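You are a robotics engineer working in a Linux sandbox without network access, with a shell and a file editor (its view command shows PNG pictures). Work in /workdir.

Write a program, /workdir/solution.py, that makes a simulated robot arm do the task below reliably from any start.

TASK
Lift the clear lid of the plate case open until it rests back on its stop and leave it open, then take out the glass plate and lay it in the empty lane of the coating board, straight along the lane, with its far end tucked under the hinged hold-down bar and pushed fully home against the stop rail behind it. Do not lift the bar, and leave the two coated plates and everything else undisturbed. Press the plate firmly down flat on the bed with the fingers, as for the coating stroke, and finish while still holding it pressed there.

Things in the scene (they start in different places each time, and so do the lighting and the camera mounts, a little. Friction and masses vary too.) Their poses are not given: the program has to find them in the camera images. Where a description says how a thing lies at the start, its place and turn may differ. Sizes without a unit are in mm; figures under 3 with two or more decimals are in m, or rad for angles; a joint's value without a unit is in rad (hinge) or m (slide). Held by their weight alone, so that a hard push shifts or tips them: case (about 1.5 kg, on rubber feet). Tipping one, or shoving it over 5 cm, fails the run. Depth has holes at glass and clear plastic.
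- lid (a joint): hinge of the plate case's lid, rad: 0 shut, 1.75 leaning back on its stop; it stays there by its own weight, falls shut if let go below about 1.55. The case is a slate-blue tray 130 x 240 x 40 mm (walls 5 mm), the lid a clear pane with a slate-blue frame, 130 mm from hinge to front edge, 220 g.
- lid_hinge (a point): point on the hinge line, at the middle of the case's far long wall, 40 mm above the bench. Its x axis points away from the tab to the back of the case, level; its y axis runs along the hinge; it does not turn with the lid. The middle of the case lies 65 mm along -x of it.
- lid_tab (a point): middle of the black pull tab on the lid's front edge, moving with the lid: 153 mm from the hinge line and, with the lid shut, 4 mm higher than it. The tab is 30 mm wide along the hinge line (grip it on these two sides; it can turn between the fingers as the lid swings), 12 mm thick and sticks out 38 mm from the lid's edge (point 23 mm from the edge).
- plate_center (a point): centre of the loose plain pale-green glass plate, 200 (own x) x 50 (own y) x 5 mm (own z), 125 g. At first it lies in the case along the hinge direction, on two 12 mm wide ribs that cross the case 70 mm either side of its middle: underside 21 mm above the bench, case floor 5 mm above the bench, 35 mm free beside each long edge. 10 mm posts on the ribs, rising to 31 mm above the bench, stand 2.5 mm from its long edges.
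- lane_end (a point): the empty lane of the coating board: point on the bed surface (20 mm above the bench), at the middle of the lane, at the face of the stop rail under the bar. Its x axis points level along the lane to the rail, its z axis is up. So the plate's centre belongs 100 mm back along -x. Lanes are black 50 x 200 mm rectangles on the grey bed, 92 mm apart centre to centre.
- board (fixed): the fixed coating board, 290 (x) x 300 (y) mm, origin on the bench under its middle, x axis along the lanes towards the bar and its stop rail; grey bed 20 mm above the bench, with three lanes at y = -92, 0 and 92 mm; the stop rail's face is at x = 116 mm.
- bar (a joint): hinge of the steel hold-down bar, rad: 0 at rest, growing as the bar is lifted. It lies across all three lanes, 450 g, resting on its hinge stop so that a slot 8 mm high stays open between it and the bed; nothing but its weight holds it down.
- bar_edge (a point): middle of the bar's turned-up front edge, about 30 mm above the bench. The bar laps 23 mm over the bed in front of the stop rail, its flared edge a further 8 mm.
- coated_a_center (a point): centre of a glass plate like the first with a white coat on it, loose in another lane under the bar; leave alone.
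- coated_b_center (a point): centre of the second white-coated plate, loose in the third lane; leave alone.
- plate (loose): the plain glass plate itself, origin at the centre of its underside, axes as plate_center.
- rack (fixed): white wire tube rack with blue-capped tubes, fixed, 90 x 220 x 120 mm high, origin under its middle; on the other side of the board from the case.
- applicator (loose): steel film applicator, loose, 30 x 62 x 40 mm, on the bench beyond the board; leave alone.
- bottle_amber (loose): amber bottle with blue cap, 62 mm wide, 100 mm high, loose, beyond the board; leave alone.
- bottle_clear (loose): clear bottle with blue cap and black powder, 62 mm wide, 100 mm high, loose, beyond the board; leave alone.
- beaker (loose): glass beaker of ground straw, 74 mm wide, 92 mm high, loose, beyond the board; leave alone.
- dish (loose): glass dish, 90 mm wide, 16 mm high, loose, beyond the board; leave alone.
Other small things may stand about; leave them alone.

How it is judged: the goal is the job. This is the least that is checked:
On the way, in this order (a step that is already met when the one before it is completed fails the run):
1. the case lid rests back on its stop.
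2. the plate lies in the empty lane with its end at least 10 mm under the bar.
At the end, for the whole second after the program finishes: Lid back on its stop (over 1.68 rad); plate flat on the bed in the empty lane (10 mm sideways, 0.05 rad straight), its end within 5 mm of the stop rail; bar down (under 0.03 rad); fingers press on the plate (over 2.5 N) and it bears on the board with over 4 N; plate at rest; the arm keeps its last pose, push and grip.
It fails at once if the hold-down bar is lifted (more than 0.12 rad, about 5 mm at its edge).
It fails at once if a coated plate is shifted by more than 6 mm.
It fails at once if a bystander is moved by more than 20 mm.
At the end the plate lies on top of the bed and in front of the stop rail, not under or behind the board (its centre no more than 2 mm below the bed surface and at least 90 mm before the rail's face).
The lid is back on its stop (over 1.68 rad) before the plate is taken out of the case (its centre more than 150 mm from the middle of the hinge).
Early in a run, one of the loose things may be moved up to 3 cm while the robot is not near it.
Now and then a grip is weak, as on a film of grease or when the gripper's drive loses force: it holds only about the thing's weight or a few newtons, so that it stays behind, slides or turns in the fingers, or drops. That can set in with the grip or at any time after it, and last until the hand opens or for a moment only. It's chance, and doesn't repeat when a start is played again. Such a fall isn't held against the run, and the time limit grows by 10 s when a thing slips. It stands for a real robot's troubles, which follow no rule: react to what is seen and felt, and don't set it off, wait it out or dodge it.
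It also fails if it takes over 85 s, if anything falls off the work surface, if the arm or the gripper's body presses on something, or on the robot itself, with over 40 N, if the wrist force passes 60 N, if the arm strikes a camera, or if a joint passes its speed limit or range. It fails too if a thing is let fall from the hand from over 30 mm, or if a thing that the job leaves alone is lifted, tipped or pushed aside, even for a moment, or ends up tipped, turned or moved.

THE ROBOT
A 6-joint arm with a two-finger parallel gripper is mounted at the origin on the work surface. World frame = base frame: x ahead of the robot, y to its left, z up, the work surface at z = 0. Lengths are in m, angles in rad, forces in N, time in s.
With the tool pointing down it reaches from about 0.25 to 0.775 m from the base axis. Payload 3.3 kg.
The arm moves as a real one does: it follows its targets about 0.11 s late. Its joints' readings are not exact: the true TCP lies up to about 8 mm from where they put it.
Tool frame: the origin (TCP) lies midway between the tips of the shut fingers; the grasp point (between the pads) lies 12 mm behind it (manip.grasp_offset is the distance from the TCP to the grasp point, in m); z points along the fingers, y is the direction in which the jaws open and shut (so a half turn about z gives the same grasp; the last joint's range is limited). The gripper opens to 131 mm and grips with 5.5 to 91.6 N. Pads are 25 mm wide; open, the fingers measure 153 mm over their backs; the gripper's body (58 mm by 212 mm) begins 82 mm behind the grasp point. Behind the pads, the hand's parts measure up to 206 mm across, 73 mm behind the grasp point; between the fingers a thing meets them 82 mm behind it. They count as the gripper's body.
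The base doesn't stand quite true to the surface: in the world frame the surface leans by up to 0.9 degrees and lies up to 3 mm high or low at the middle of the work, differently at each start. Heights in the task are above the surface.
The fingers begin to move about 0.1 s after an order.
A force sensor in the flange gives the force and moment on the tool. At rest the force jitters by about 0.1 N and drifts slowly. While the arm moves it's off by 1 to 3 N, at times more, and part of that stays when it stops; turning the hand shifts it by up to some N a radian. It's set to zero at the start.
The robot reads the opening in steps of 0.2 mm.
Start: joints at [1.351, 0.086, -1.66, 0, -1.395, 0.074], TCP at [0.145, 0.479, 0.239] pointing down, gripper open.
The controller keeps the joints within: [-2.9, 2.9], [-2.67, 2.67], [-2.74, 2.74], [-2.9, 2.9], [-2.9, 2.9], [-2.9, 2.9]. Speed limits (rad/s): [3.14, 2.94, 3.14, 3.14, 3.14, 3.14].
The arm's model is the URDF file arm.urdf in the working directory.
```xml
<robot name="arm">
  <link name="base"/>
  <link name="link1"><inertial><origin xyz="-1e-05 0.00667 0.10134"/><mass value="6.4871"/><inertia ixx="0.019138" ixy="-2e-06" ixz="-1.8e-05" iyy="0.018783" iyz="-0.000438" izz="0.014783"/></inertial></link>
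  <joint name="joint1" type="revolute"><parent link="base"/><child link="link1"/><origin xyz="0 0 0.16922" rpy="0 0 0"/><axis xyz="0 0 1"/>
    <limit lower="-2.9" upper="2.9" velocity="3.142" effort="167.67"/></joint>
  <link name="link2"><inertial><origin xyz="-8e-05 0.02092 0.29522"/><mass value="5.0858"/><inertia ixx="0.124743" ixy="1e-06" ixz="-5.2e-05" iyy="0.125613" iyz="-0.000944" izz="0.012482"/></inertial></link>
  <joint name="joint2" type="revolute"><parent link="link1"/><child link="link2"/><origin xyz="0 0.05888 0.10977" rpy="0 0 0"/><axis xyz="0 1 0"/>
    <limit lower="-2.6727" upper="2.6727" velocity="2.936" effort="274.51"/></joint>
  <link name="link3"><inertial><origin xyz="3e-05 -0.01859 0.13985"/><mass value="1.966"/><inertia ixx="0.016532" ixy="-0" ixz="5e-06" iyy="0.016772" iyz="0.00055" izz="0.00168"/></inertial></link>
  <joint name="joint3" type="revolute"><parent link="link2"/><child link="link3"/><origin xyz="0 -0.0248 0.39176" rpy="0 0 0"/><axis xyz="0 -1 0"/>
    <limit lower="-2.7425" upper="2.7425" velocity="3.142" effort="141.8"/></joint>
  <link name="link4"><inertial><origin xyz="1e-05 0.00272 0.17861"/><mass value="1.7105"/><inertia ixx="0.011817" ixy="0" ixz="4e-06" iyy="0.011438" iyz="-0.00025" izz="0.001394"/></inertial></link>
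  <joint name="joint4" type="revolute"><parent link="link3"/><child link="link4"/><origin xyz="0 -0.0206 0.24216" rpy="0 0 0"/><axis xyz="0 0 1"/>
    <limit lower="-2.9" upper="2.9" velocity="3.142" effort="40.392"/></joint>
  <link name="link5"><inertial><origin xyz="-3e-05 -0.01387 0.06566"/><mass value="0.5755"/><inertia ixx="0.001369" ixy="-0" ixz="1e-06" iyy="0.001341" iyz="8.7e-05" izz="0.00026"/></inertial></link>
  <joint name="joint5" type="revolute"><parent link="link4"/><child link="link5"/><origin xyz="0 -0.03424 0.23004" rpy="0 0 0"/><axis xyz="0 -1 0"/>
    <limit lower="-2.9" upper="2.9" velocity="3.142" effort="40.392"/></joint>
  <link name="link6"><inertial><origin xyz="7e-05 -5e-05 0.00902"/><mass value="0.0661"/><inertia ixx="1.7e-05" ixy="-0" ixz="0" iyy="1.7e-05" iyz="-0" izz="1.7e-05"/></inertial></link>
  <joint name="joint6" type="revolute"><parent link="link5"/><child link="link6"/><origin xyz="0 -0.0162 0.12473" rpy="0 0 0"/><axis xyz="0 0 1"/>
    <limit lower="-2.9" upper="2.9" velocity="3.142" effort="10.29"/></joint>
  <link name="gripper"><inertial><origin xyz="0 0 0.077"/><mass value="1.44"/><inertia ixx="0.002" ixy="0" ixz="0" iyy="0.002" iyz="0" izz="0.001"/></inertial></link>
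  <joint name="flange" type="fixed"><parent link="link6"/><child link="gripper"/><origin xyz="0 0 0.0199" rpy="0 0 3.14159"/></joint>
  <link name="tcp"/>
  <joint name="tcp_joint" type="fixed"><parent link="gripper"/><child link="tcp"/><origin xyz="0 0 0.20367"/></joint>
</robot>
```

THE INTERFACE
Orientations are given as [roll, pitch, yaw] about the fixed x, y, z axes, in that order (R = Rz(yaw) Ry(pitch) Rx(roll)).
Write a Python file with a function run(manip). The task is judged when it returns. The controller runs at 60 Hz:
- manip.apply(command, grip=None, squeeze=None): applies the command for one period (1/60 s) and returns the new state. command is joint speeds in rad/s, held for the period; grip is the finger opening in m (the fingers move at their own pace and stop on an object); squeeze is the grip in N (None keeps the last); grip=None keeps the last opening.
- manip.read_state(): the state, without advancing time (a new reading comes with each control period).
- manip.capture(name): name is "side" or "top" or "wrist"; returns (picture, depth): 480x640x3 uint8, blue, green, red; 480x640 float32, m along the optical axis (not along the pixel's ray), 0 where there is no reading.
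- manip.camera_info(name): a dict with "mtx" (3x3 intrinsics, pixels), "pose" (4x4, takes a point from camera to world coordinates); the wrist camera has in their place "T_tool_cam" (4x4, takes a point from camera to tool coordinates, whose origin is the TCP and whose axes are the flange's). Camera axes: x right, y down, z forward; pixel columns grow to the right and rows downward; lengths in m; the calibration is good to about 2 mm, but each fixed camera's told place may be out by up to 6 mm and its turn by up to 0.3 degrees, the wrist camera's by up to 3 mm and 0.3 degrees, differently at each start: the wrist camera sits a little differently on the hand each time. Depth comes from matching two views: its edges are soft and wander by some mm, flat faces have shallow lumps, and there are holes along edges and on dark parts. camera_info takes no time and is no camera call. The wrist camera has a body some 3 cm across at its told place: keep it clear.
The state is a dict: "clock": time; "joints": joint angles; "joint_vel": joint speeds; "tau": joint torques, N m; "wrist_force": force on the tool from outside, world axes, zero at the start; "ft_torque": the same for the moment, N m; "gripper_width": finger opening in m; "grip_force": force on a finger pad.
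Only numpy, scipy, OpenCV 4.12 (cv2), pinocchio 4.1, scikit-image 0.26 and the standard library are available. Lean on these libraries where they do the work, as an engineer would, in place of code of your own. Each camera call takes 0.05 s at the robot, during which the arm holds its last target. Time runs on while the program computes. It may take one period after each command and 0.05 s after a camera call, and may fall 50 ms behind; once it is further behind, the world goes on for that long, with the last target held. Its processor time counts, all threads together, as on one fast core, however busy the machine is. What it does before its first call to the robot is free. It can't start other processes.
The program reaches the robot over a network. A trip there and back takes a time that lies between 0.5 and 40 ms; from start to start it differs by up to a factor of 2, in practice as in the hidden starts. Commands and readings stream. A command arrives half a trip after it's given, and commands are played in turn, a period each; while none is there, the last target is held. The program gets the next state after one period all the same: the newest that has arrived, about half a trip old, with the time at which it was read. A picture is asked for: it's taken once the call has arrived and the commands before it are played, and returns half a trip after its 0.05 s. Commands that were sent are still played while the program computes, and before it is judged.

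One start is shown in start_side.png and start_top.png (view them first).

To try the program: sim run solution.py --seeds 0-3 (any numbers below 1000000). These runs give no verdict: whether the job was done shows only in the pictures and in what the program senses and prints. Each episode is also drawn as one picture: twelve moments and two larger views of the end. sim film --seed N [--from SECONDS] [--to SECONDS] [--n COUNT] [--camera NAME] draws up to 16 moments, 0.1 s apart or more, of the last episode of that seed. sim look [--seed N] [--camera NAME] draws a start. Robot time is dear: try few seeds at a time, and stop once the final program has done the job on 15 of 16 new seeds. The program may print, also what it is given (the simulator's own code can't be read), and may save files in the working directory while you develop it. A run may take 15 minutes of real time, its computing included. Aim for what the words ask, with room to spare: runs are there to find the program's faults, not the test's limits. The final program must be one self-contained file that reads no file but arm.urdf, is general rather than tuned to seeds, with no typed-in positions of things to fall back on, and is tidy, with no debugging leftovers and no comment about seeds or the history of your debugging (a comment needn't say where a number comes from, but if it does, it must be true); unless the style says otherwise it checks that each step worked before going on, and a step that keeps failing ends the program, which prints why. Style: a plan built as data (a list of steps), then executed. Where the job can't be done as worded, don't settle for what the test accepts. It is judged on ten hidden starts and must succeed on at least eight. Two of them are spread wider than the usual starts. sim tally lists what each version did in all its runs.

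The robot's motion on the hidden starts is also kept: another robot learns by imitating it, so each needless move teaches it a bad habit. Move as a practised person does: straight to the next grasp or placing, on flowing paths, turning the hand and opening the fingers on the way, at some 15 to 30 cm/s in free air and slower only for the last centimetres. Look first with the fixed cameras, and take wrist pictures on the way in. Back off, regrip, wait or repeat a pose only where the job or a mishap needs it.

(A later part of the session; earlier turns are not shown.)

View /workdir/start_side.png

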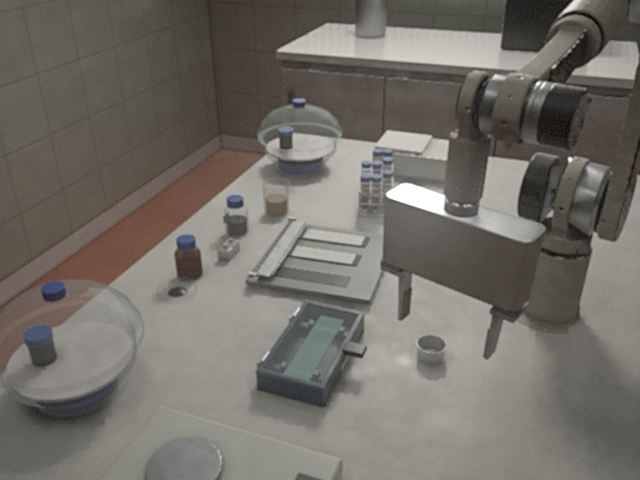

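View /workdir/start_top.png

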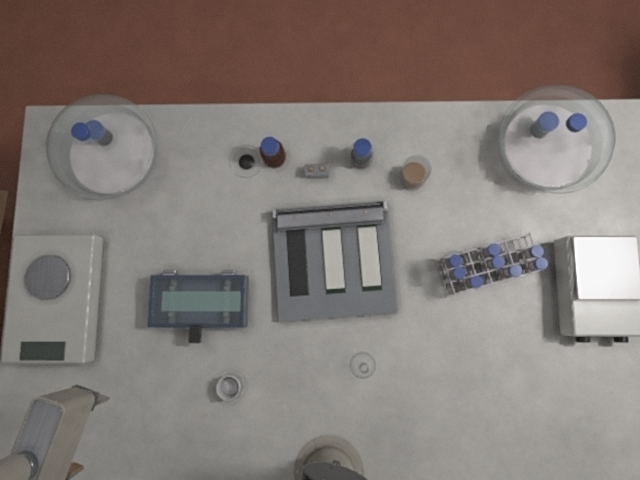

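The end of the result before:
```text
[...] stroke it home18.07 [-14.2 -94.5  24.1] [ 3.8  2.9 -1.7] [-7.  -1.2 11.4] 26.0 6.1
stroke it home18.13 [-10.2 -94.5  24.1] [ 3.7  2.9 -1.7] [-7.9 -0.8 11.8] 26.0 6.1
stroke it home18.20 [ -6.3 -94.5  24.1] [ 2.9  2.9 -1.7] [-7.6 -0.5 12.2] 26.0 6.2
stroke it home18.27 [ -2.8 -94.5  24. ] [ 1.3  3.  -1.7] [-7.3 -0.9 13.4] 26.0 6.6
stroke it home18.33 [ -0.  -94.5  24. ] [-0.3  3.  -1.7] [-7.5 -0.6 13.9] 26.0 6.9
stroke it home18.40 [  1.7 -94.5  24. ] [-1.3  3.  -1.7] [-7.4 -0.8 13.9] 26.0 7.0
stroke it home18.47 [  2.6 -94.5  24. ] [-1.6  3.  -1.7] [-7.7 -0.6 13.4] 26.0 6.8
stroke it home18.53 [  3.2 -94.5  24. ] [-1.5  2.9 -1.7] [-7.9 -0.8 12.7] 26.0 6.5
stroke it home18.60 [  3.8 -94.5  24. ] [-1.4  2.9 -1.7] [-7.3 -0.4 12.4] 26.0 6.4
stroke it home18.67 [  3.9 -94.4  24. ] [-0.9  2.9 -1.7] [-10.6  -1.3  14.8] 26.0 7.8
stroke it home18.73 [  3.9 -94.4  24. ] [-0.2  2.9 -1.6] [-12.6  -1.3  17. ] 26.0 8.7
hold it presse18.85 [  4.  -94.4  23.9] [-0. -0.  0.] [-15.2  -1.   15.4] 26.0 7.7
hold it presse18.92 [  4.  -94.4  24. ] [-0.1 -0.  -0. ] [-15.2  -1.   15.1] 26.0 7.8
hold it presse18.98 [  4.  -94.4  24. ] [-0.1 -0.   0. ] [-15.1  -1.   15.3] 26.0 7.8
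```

View /workdir/pics/film_35_9.png

```bash
cd /workdir; python rep.py 9 3.7 13.8 8 case | tail -n +14
```

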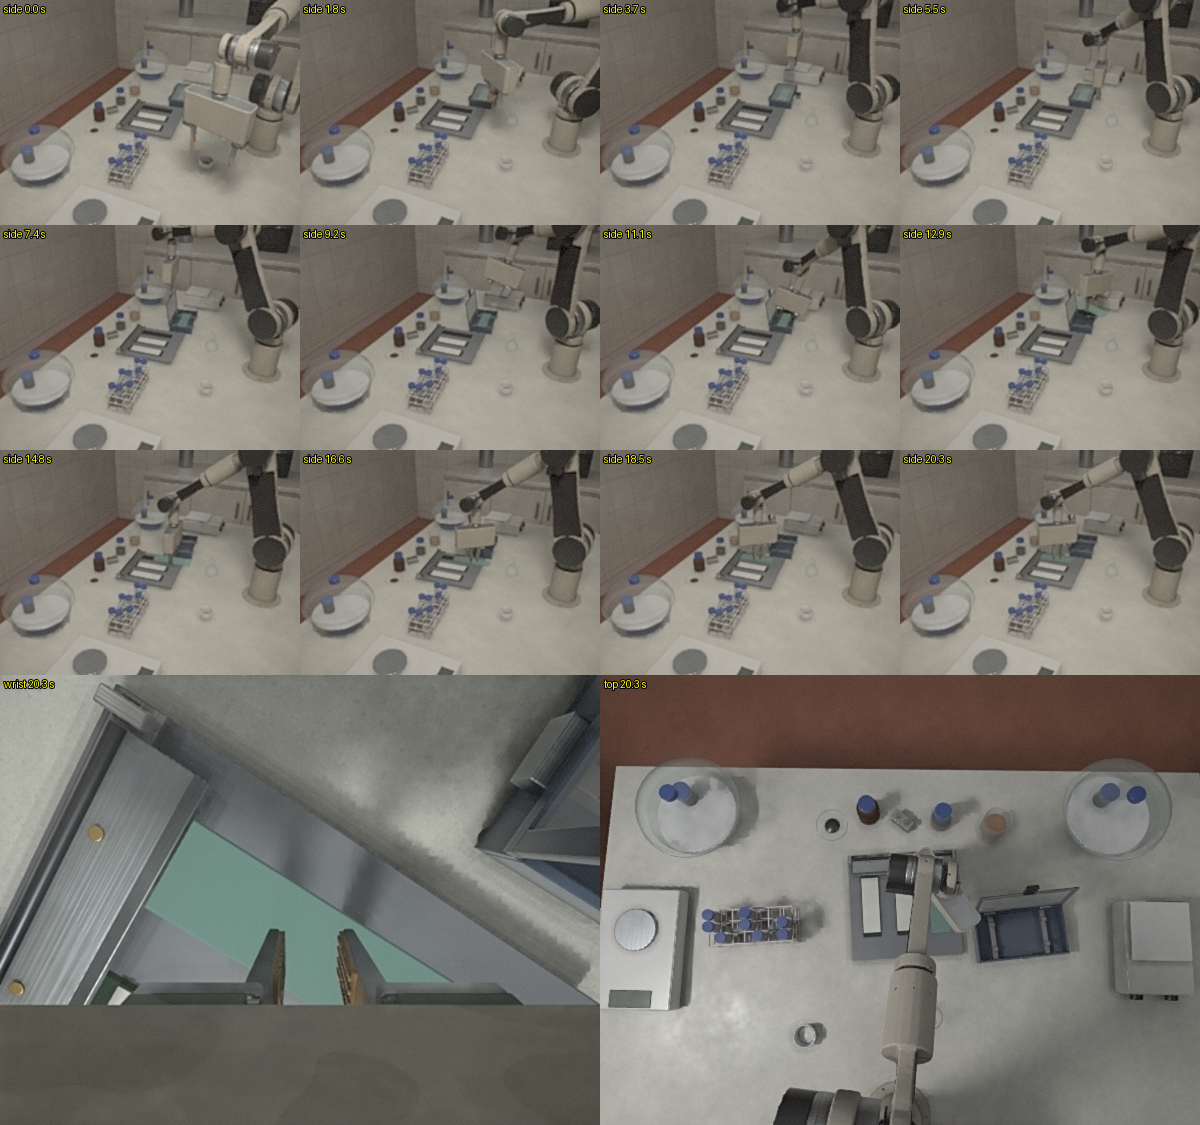

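```text
grip the tab  3.89 [-46.3  -0.8 183.5] [ -5.2  -0.5 -17.8] [-2.3 -1.8  0.8] 55.9 0.0
grip the tab  4.03 [-52.2  -1.2 163.1] [ -7.7   0.1 -20.7] [-2.2 -0.9  0.3] 55.9 0.0
grip the tab  4.16 [-61.3  -1.  139.1] [ -8.1   0.3 -21.3] [-2.1 -2.   0.8] 55.9 0.0
grip the tab  4.29 [-71.3  -1.1 114.4] [ -7.5   0.7 -21.2] [-2.6 -0.8  0.3] 55.9 0.0
grip the tab  4.42 [-80.6  -1.   90.5] [ -3.8   0.9 -18.3] [-2.4 -1.3 -0.7] 55.9 0.0
grip the tab  4.56 [-85.   -0.6  70.5] [  0.1   0.5 -14.6] [-2.8 -1.2  0.3] 55.9 0.0
grip the tab  4.69 [-84.6  -0.7  54.4] [ -0.3   0.6 -11.2] [-2.3 -2.2 -0.1] 55.9 0.0
grip the tab  4.83 [-84.6  -0.4  41.8] [-0.3  0.4 -6.7] [-1.9 -1.9 -0.5] 55.9 0.0
grip the tab  4.96 [-84.7  -0.2  34.5] [-0.1  0.2 -2. ] [-2.9 -1.6 -0.5] 55.9 0.0
grip the tab  5.09 [-84.6  -0.4  33. ] [-0.2  0.3 -0.5] [-2.  -1.7  0.1] 48.0 0.0
grip the tab  5.22 [-84.5  -0.4  33. ] [-0.3  0.3 -0.5] [-3.8 -0.9  1.4] 29.9 7.0
swing the lid 5.36 [-84.5  -0.4  33. ] [-0.3  0.3  0.4] [-3.7 -1.   1.5] 29.9 7.0
swing the lid 5.49 [-84.5  -0.3  33.1] [0.4 0.3 8.5] [-1.2 -3.2 -2.3] 29.9 7.0
swing the lid 5.62 [-85.8   1.   41.1] [ 4.2 -1.  16.9] [ 0.8 -3.1 -3.2] 29.9 7.0
swing the lid 5.76 [-83.4   0.7  60.8] [ 7.5 -0.8 18. ] [-2.1  2.  -2.1] 29.9 7.0
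swing the lid 5.89 [-76.7   0.4  82.8] [10.3 -0.4 17.7] [-2.7  2.1 -2.8] 29.9 7.0
swing the lid 6.03 [-66.3   0.1 104.4] [12.8 -0.1 16.2] [-2.2  3.1 -2.4] 29.9 7.0
swing the lid 6.16 [-52.1  -0.4 125.4] [14.5  0.3 13. ] [-0.2  1.7 -4.8] 29.9 7.0
swing the lid 6.29 [-34.5  -1.2 145.1] [15.3  1.2  8.5] [-0.2  0.4 -5.6] 29.9 7.0
swing the lid 6.42 [-15.8  -1.4 159.6] [17.2  1.4  6.1] [-1.  -1.  -5.5] 29.9 7.0
swing the lid 6.56 [  5.   -1.6 171. ] [18.7  1.6  3.4] [-1.3 -1.2 -5.9] 29.9 7.0
swing the lid 6.69 [ 27.2  -1.9 179.1] [19.   1.9  0.4] [-2.5 -2.7 -5.1] 29.9 7.0
swing the lid 6.83 [ 49.2  -2.1 183.6] [16.6  2.1 -2.3] [-2.4 -2.8 -3.2] 29.9 7.0
swing the lid 6.96 [ 67.9  -2.3 184.7] [13.1  2.3 -3.9] [-3.  -4.1 -2.2] 29.9 7.0
swing the lid 7.09 [ 82.4  -2.5 184.1] [ 9.4  2.5 -4.5] [-2.9 -5.3 -0.4] 29.9 7.0
swing the lid 7.22 [ 93.   -2.5 182.5] [ 2.5  2.6 -3.4] [-1.5 -7.7  3.3] 29.9 7.0
swing the lid 7.36 [ 95.9  -2.4 182. ] [-0.3  2.4 -2.9] [-2.5 -7.9  3.4] 29.9 7.0
swing the lid 7.49 [ 95.5  -1.3 181.8] [ 0.1  1.3 -2.7] [-2.8 -1.7  0.1] 44.4 0.0
swing the lid 7.62 [ 95.9  -0.6 181.2] [-0.3  0.6 -2.1] [-2.5 -1.5 -0.2] 55.3 0.0
swing the lid 7.76 [ 95.9  -0.4 180.7] [-5.4  0.4 -0.9] [-1.9 -1.8  0.6] 55.9 0.0
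look into the 7.89 [ 87.4   2.5 177.9] [-16.6  -2.4   4.7] [-0.7 -0.9 -1.9] 55.9 0.0
look into the 8.03 [ 66.7   3.4 180.5] [-14.6  -1.8   4.8] [-2.6 -1.4 -0.4] 55.9 0.0
look into the 8.16 [ 49.5   5.  184.5] [-11.6  -1.    2.9] [-2.2 -1.7 -0.1] 55.9 0.0
look into the 8.29 [ 35.4   7.1 186.6] [-11.3  -0.6   2.9] [-3.1 -2.3  0.3] 55.9 0.0
look into the 8.43 [ 21.3   9.6 188.5] [-11.2  -0.5   3.1] [-3.9 -1.3 -1.2] 55.9 0.0
look into the 8.56 [  7.4  12.  190.5] [-11.2  -0.5   3. ] [-4.  -1.2 -0.4] 55.9 0.0
look into the 8.69 [ -6.5  14.5 192.6] [-11.2  -0.5   3. ] [-4.3 -0.2 -1. ] 55.9 0.0
look into the 8.82 [-20.5  17.  194.7] [-11.2  -0.5   3. ] [-4.4 -0.4 -1.2] 55.9 0.0
look into the 8.96 [-34.4  19.5 196.7] [-10.   -0.8   1.5] [-5.4  0.7 -1.7] 55.9 0.0
look into the 9.09 [-45.   21.2 196.2] [-1.7 -2.6 -8.7] [-6.8  0.9 -0.5] 55.9 0.0
pick the plate9.28 [-44.2  19.1 181.1] [  3.3  -2.6 -13.3] [-5.5  1.4 -0.9] 55.9 0.0
pick the plate9.42 [-39.3  14.2 165.4] [  4.8  -0.3 -19.6] [-5.9  0.9 -0.6] 55.9 0.0
pick the plate9.55 [-33.5  11.6 141.5] [  6.1  -0.9 -20.6] [-4.8  0.9 -0.9] 55.9 0.0
pick the plate9.68 [-26.6   8.4 116.2] [  6.3  -1.  -20.6] [-5.5  0.8 -1.3] 55.9 0.0
pick the plate9.82 [-19.6   5.1  90.8] [  5.9  -0.6 -18.8] [-5.1  0.3 -0.5] 55.9 0.0
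pick the plate9.95 [-13.9   3.3  67.7] [  5.1   0.3 -13.3] [-4.5  0.5 -1.5] 55.9 0.0
pick the plate10.08 [-8.3  2.7 51. ] [  3.9   0.9 -11.5] [-5.8  0.9 -0.9] 55.9 0.0
pick the plate10.22 [-3.7  2.7 37.5] [ 2.2  0.7 -8.5] [-5.3  1.5 -1.1] 55.9 0.0
pick the plate10.35 [-1.2  3.3 27.7] [ 1.4  0.1 -4.8] [-5.1  0.5 -1.4] 55.9 0.0
pick the plate10.48 [ 0.3  3.5 22.2] [ 0.8 -0.1 -2.3] [-5.1  1.  -1. ] 55.9 0.0
pick the plate10.62 [ 0.9  3.6 19.7] [ 0.6 -0.2 -1.2] [-5.   1.  -1.2] 55.9 0.0
pick the plate10.75 [ 1.3  3.5 18.5] [ 0.5 -0.2 -1.2] [-5.2  0.9 -0.6] 55.9 0.0
pick the plate10.88 [ 1.6  3.7 17. ] [ 0.7 -0.3 -1. ] [-5.3  0.9 -0.6] 55.9 0.0
pick the plate11.02 [ 1.8  3.8 15.4] [ 0.8 -0.4 -0.7] [-5.   1.  -0.8] 55.9 0.0
pick the plate11.15 [ 2.   3.9 14.1] [ 0.9 -0.5 -0.5] [-8.3  2.   8. ] 55.9 4.5
pick the plate11.33 [ 2.2  3.8 14. ] [-0.2  0.1  0.1] [-4.4  1.3 -0.8] 48.6 15.1
carry the plat11.47 [ 2.2  3.8 14. ] [-0.2  0.1  0.3] [-5.3  1.1 -0.7] 48.4 15.0
carry the plat11.60 [ 2.2  3.8 14. ] [-0.2  0.1  4.2] [-5.4  0.9 -0.9] 48.4 15.0
carry the plat11.73 [ 1.8  4.8 17. ] [ 0.  -0.9 10.3] [-5.   1.3 -4.2] 48.4 15.0
carry the plat11.87 [ 1.6  4.5 28.7] [-1.4 -0.6 13.2] [-5.3  0.4 -2.4] 48.4 15.0
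carry the plat12.00 [ 0.8  5.1 46.6] [-3.8 -1.1 15.7] [-4.8  0.4 -2.2] 48.4 15.0
carry the plat12.13 [-1.8  6.  68.2] [-6.   3.6 13.5] [-5.2  0.9 -2.9] 48.4 15.0
carry the plat12.27 [-7.4 12.2 88.2] [-8.5 18.5  8.3] [-5.1 -1.5 -2. ] 48.4 15.0
carry the plat12.40 [-15.1  32.5 104.3] [-10.2  24.3   5.5] [-4.8  0.  -2.6] 48.4 15.0
carry the plat12.53 [-24.6  59.3 117.2] [-9.9 23.7  5.8] [-4.7 -0.6 -2.7] 48.4 15.0
carry the plat12.67 [-33.7  85.7 130.4] [-10.1  23.4   5.9] [-3.9 -0.8 -2.5] 48.4 15.0
carry the plat12.80 [-42.9 112.1 143.6] [-10.2  23.2   5.9] [-4.7 -1.2 -2.6] 48.4 15.0
carry the plat12.93 [-52.2 138.6 156.8] [-10.1  22.7   5.8] [-3.9 -2.4 -1.6] 48.4 15.0
carry the plat13.07 [-59.7 164.1 169.3] [-1.3 17.7 -1. ] [-5.  -0.1 -1. ] 48.4 15.0
carry the plat13.20 [-54.  182.6 171.9] [ 16.    8.4 -13.7] [-5.9 -1.2 -0.7] 48.4 15.0
carry the plat13.33 [-32.4 192.3 161.4] [ 22.5   5.2 -16.8] [-3.8 -2.3 -1.2] 48.4 15.0
carry the plat13.47 [ -4.4 198.6 146.7] [ 21.3   5.1 -16.1] [-3.1 -1.4 -2.2] 48.4 15.0
carry the plat13.60 [ 20.3 204.1 132. ] [  9.8   2.7 -17.6] [-0.9 -1.  -1.3] 48.4 15.0
lay the plate 13.78 [ 33.  206.  110.5] [ -2.    0.9 -14.5] [-2.  -1.4 -1.8] 48.4 15.0
```

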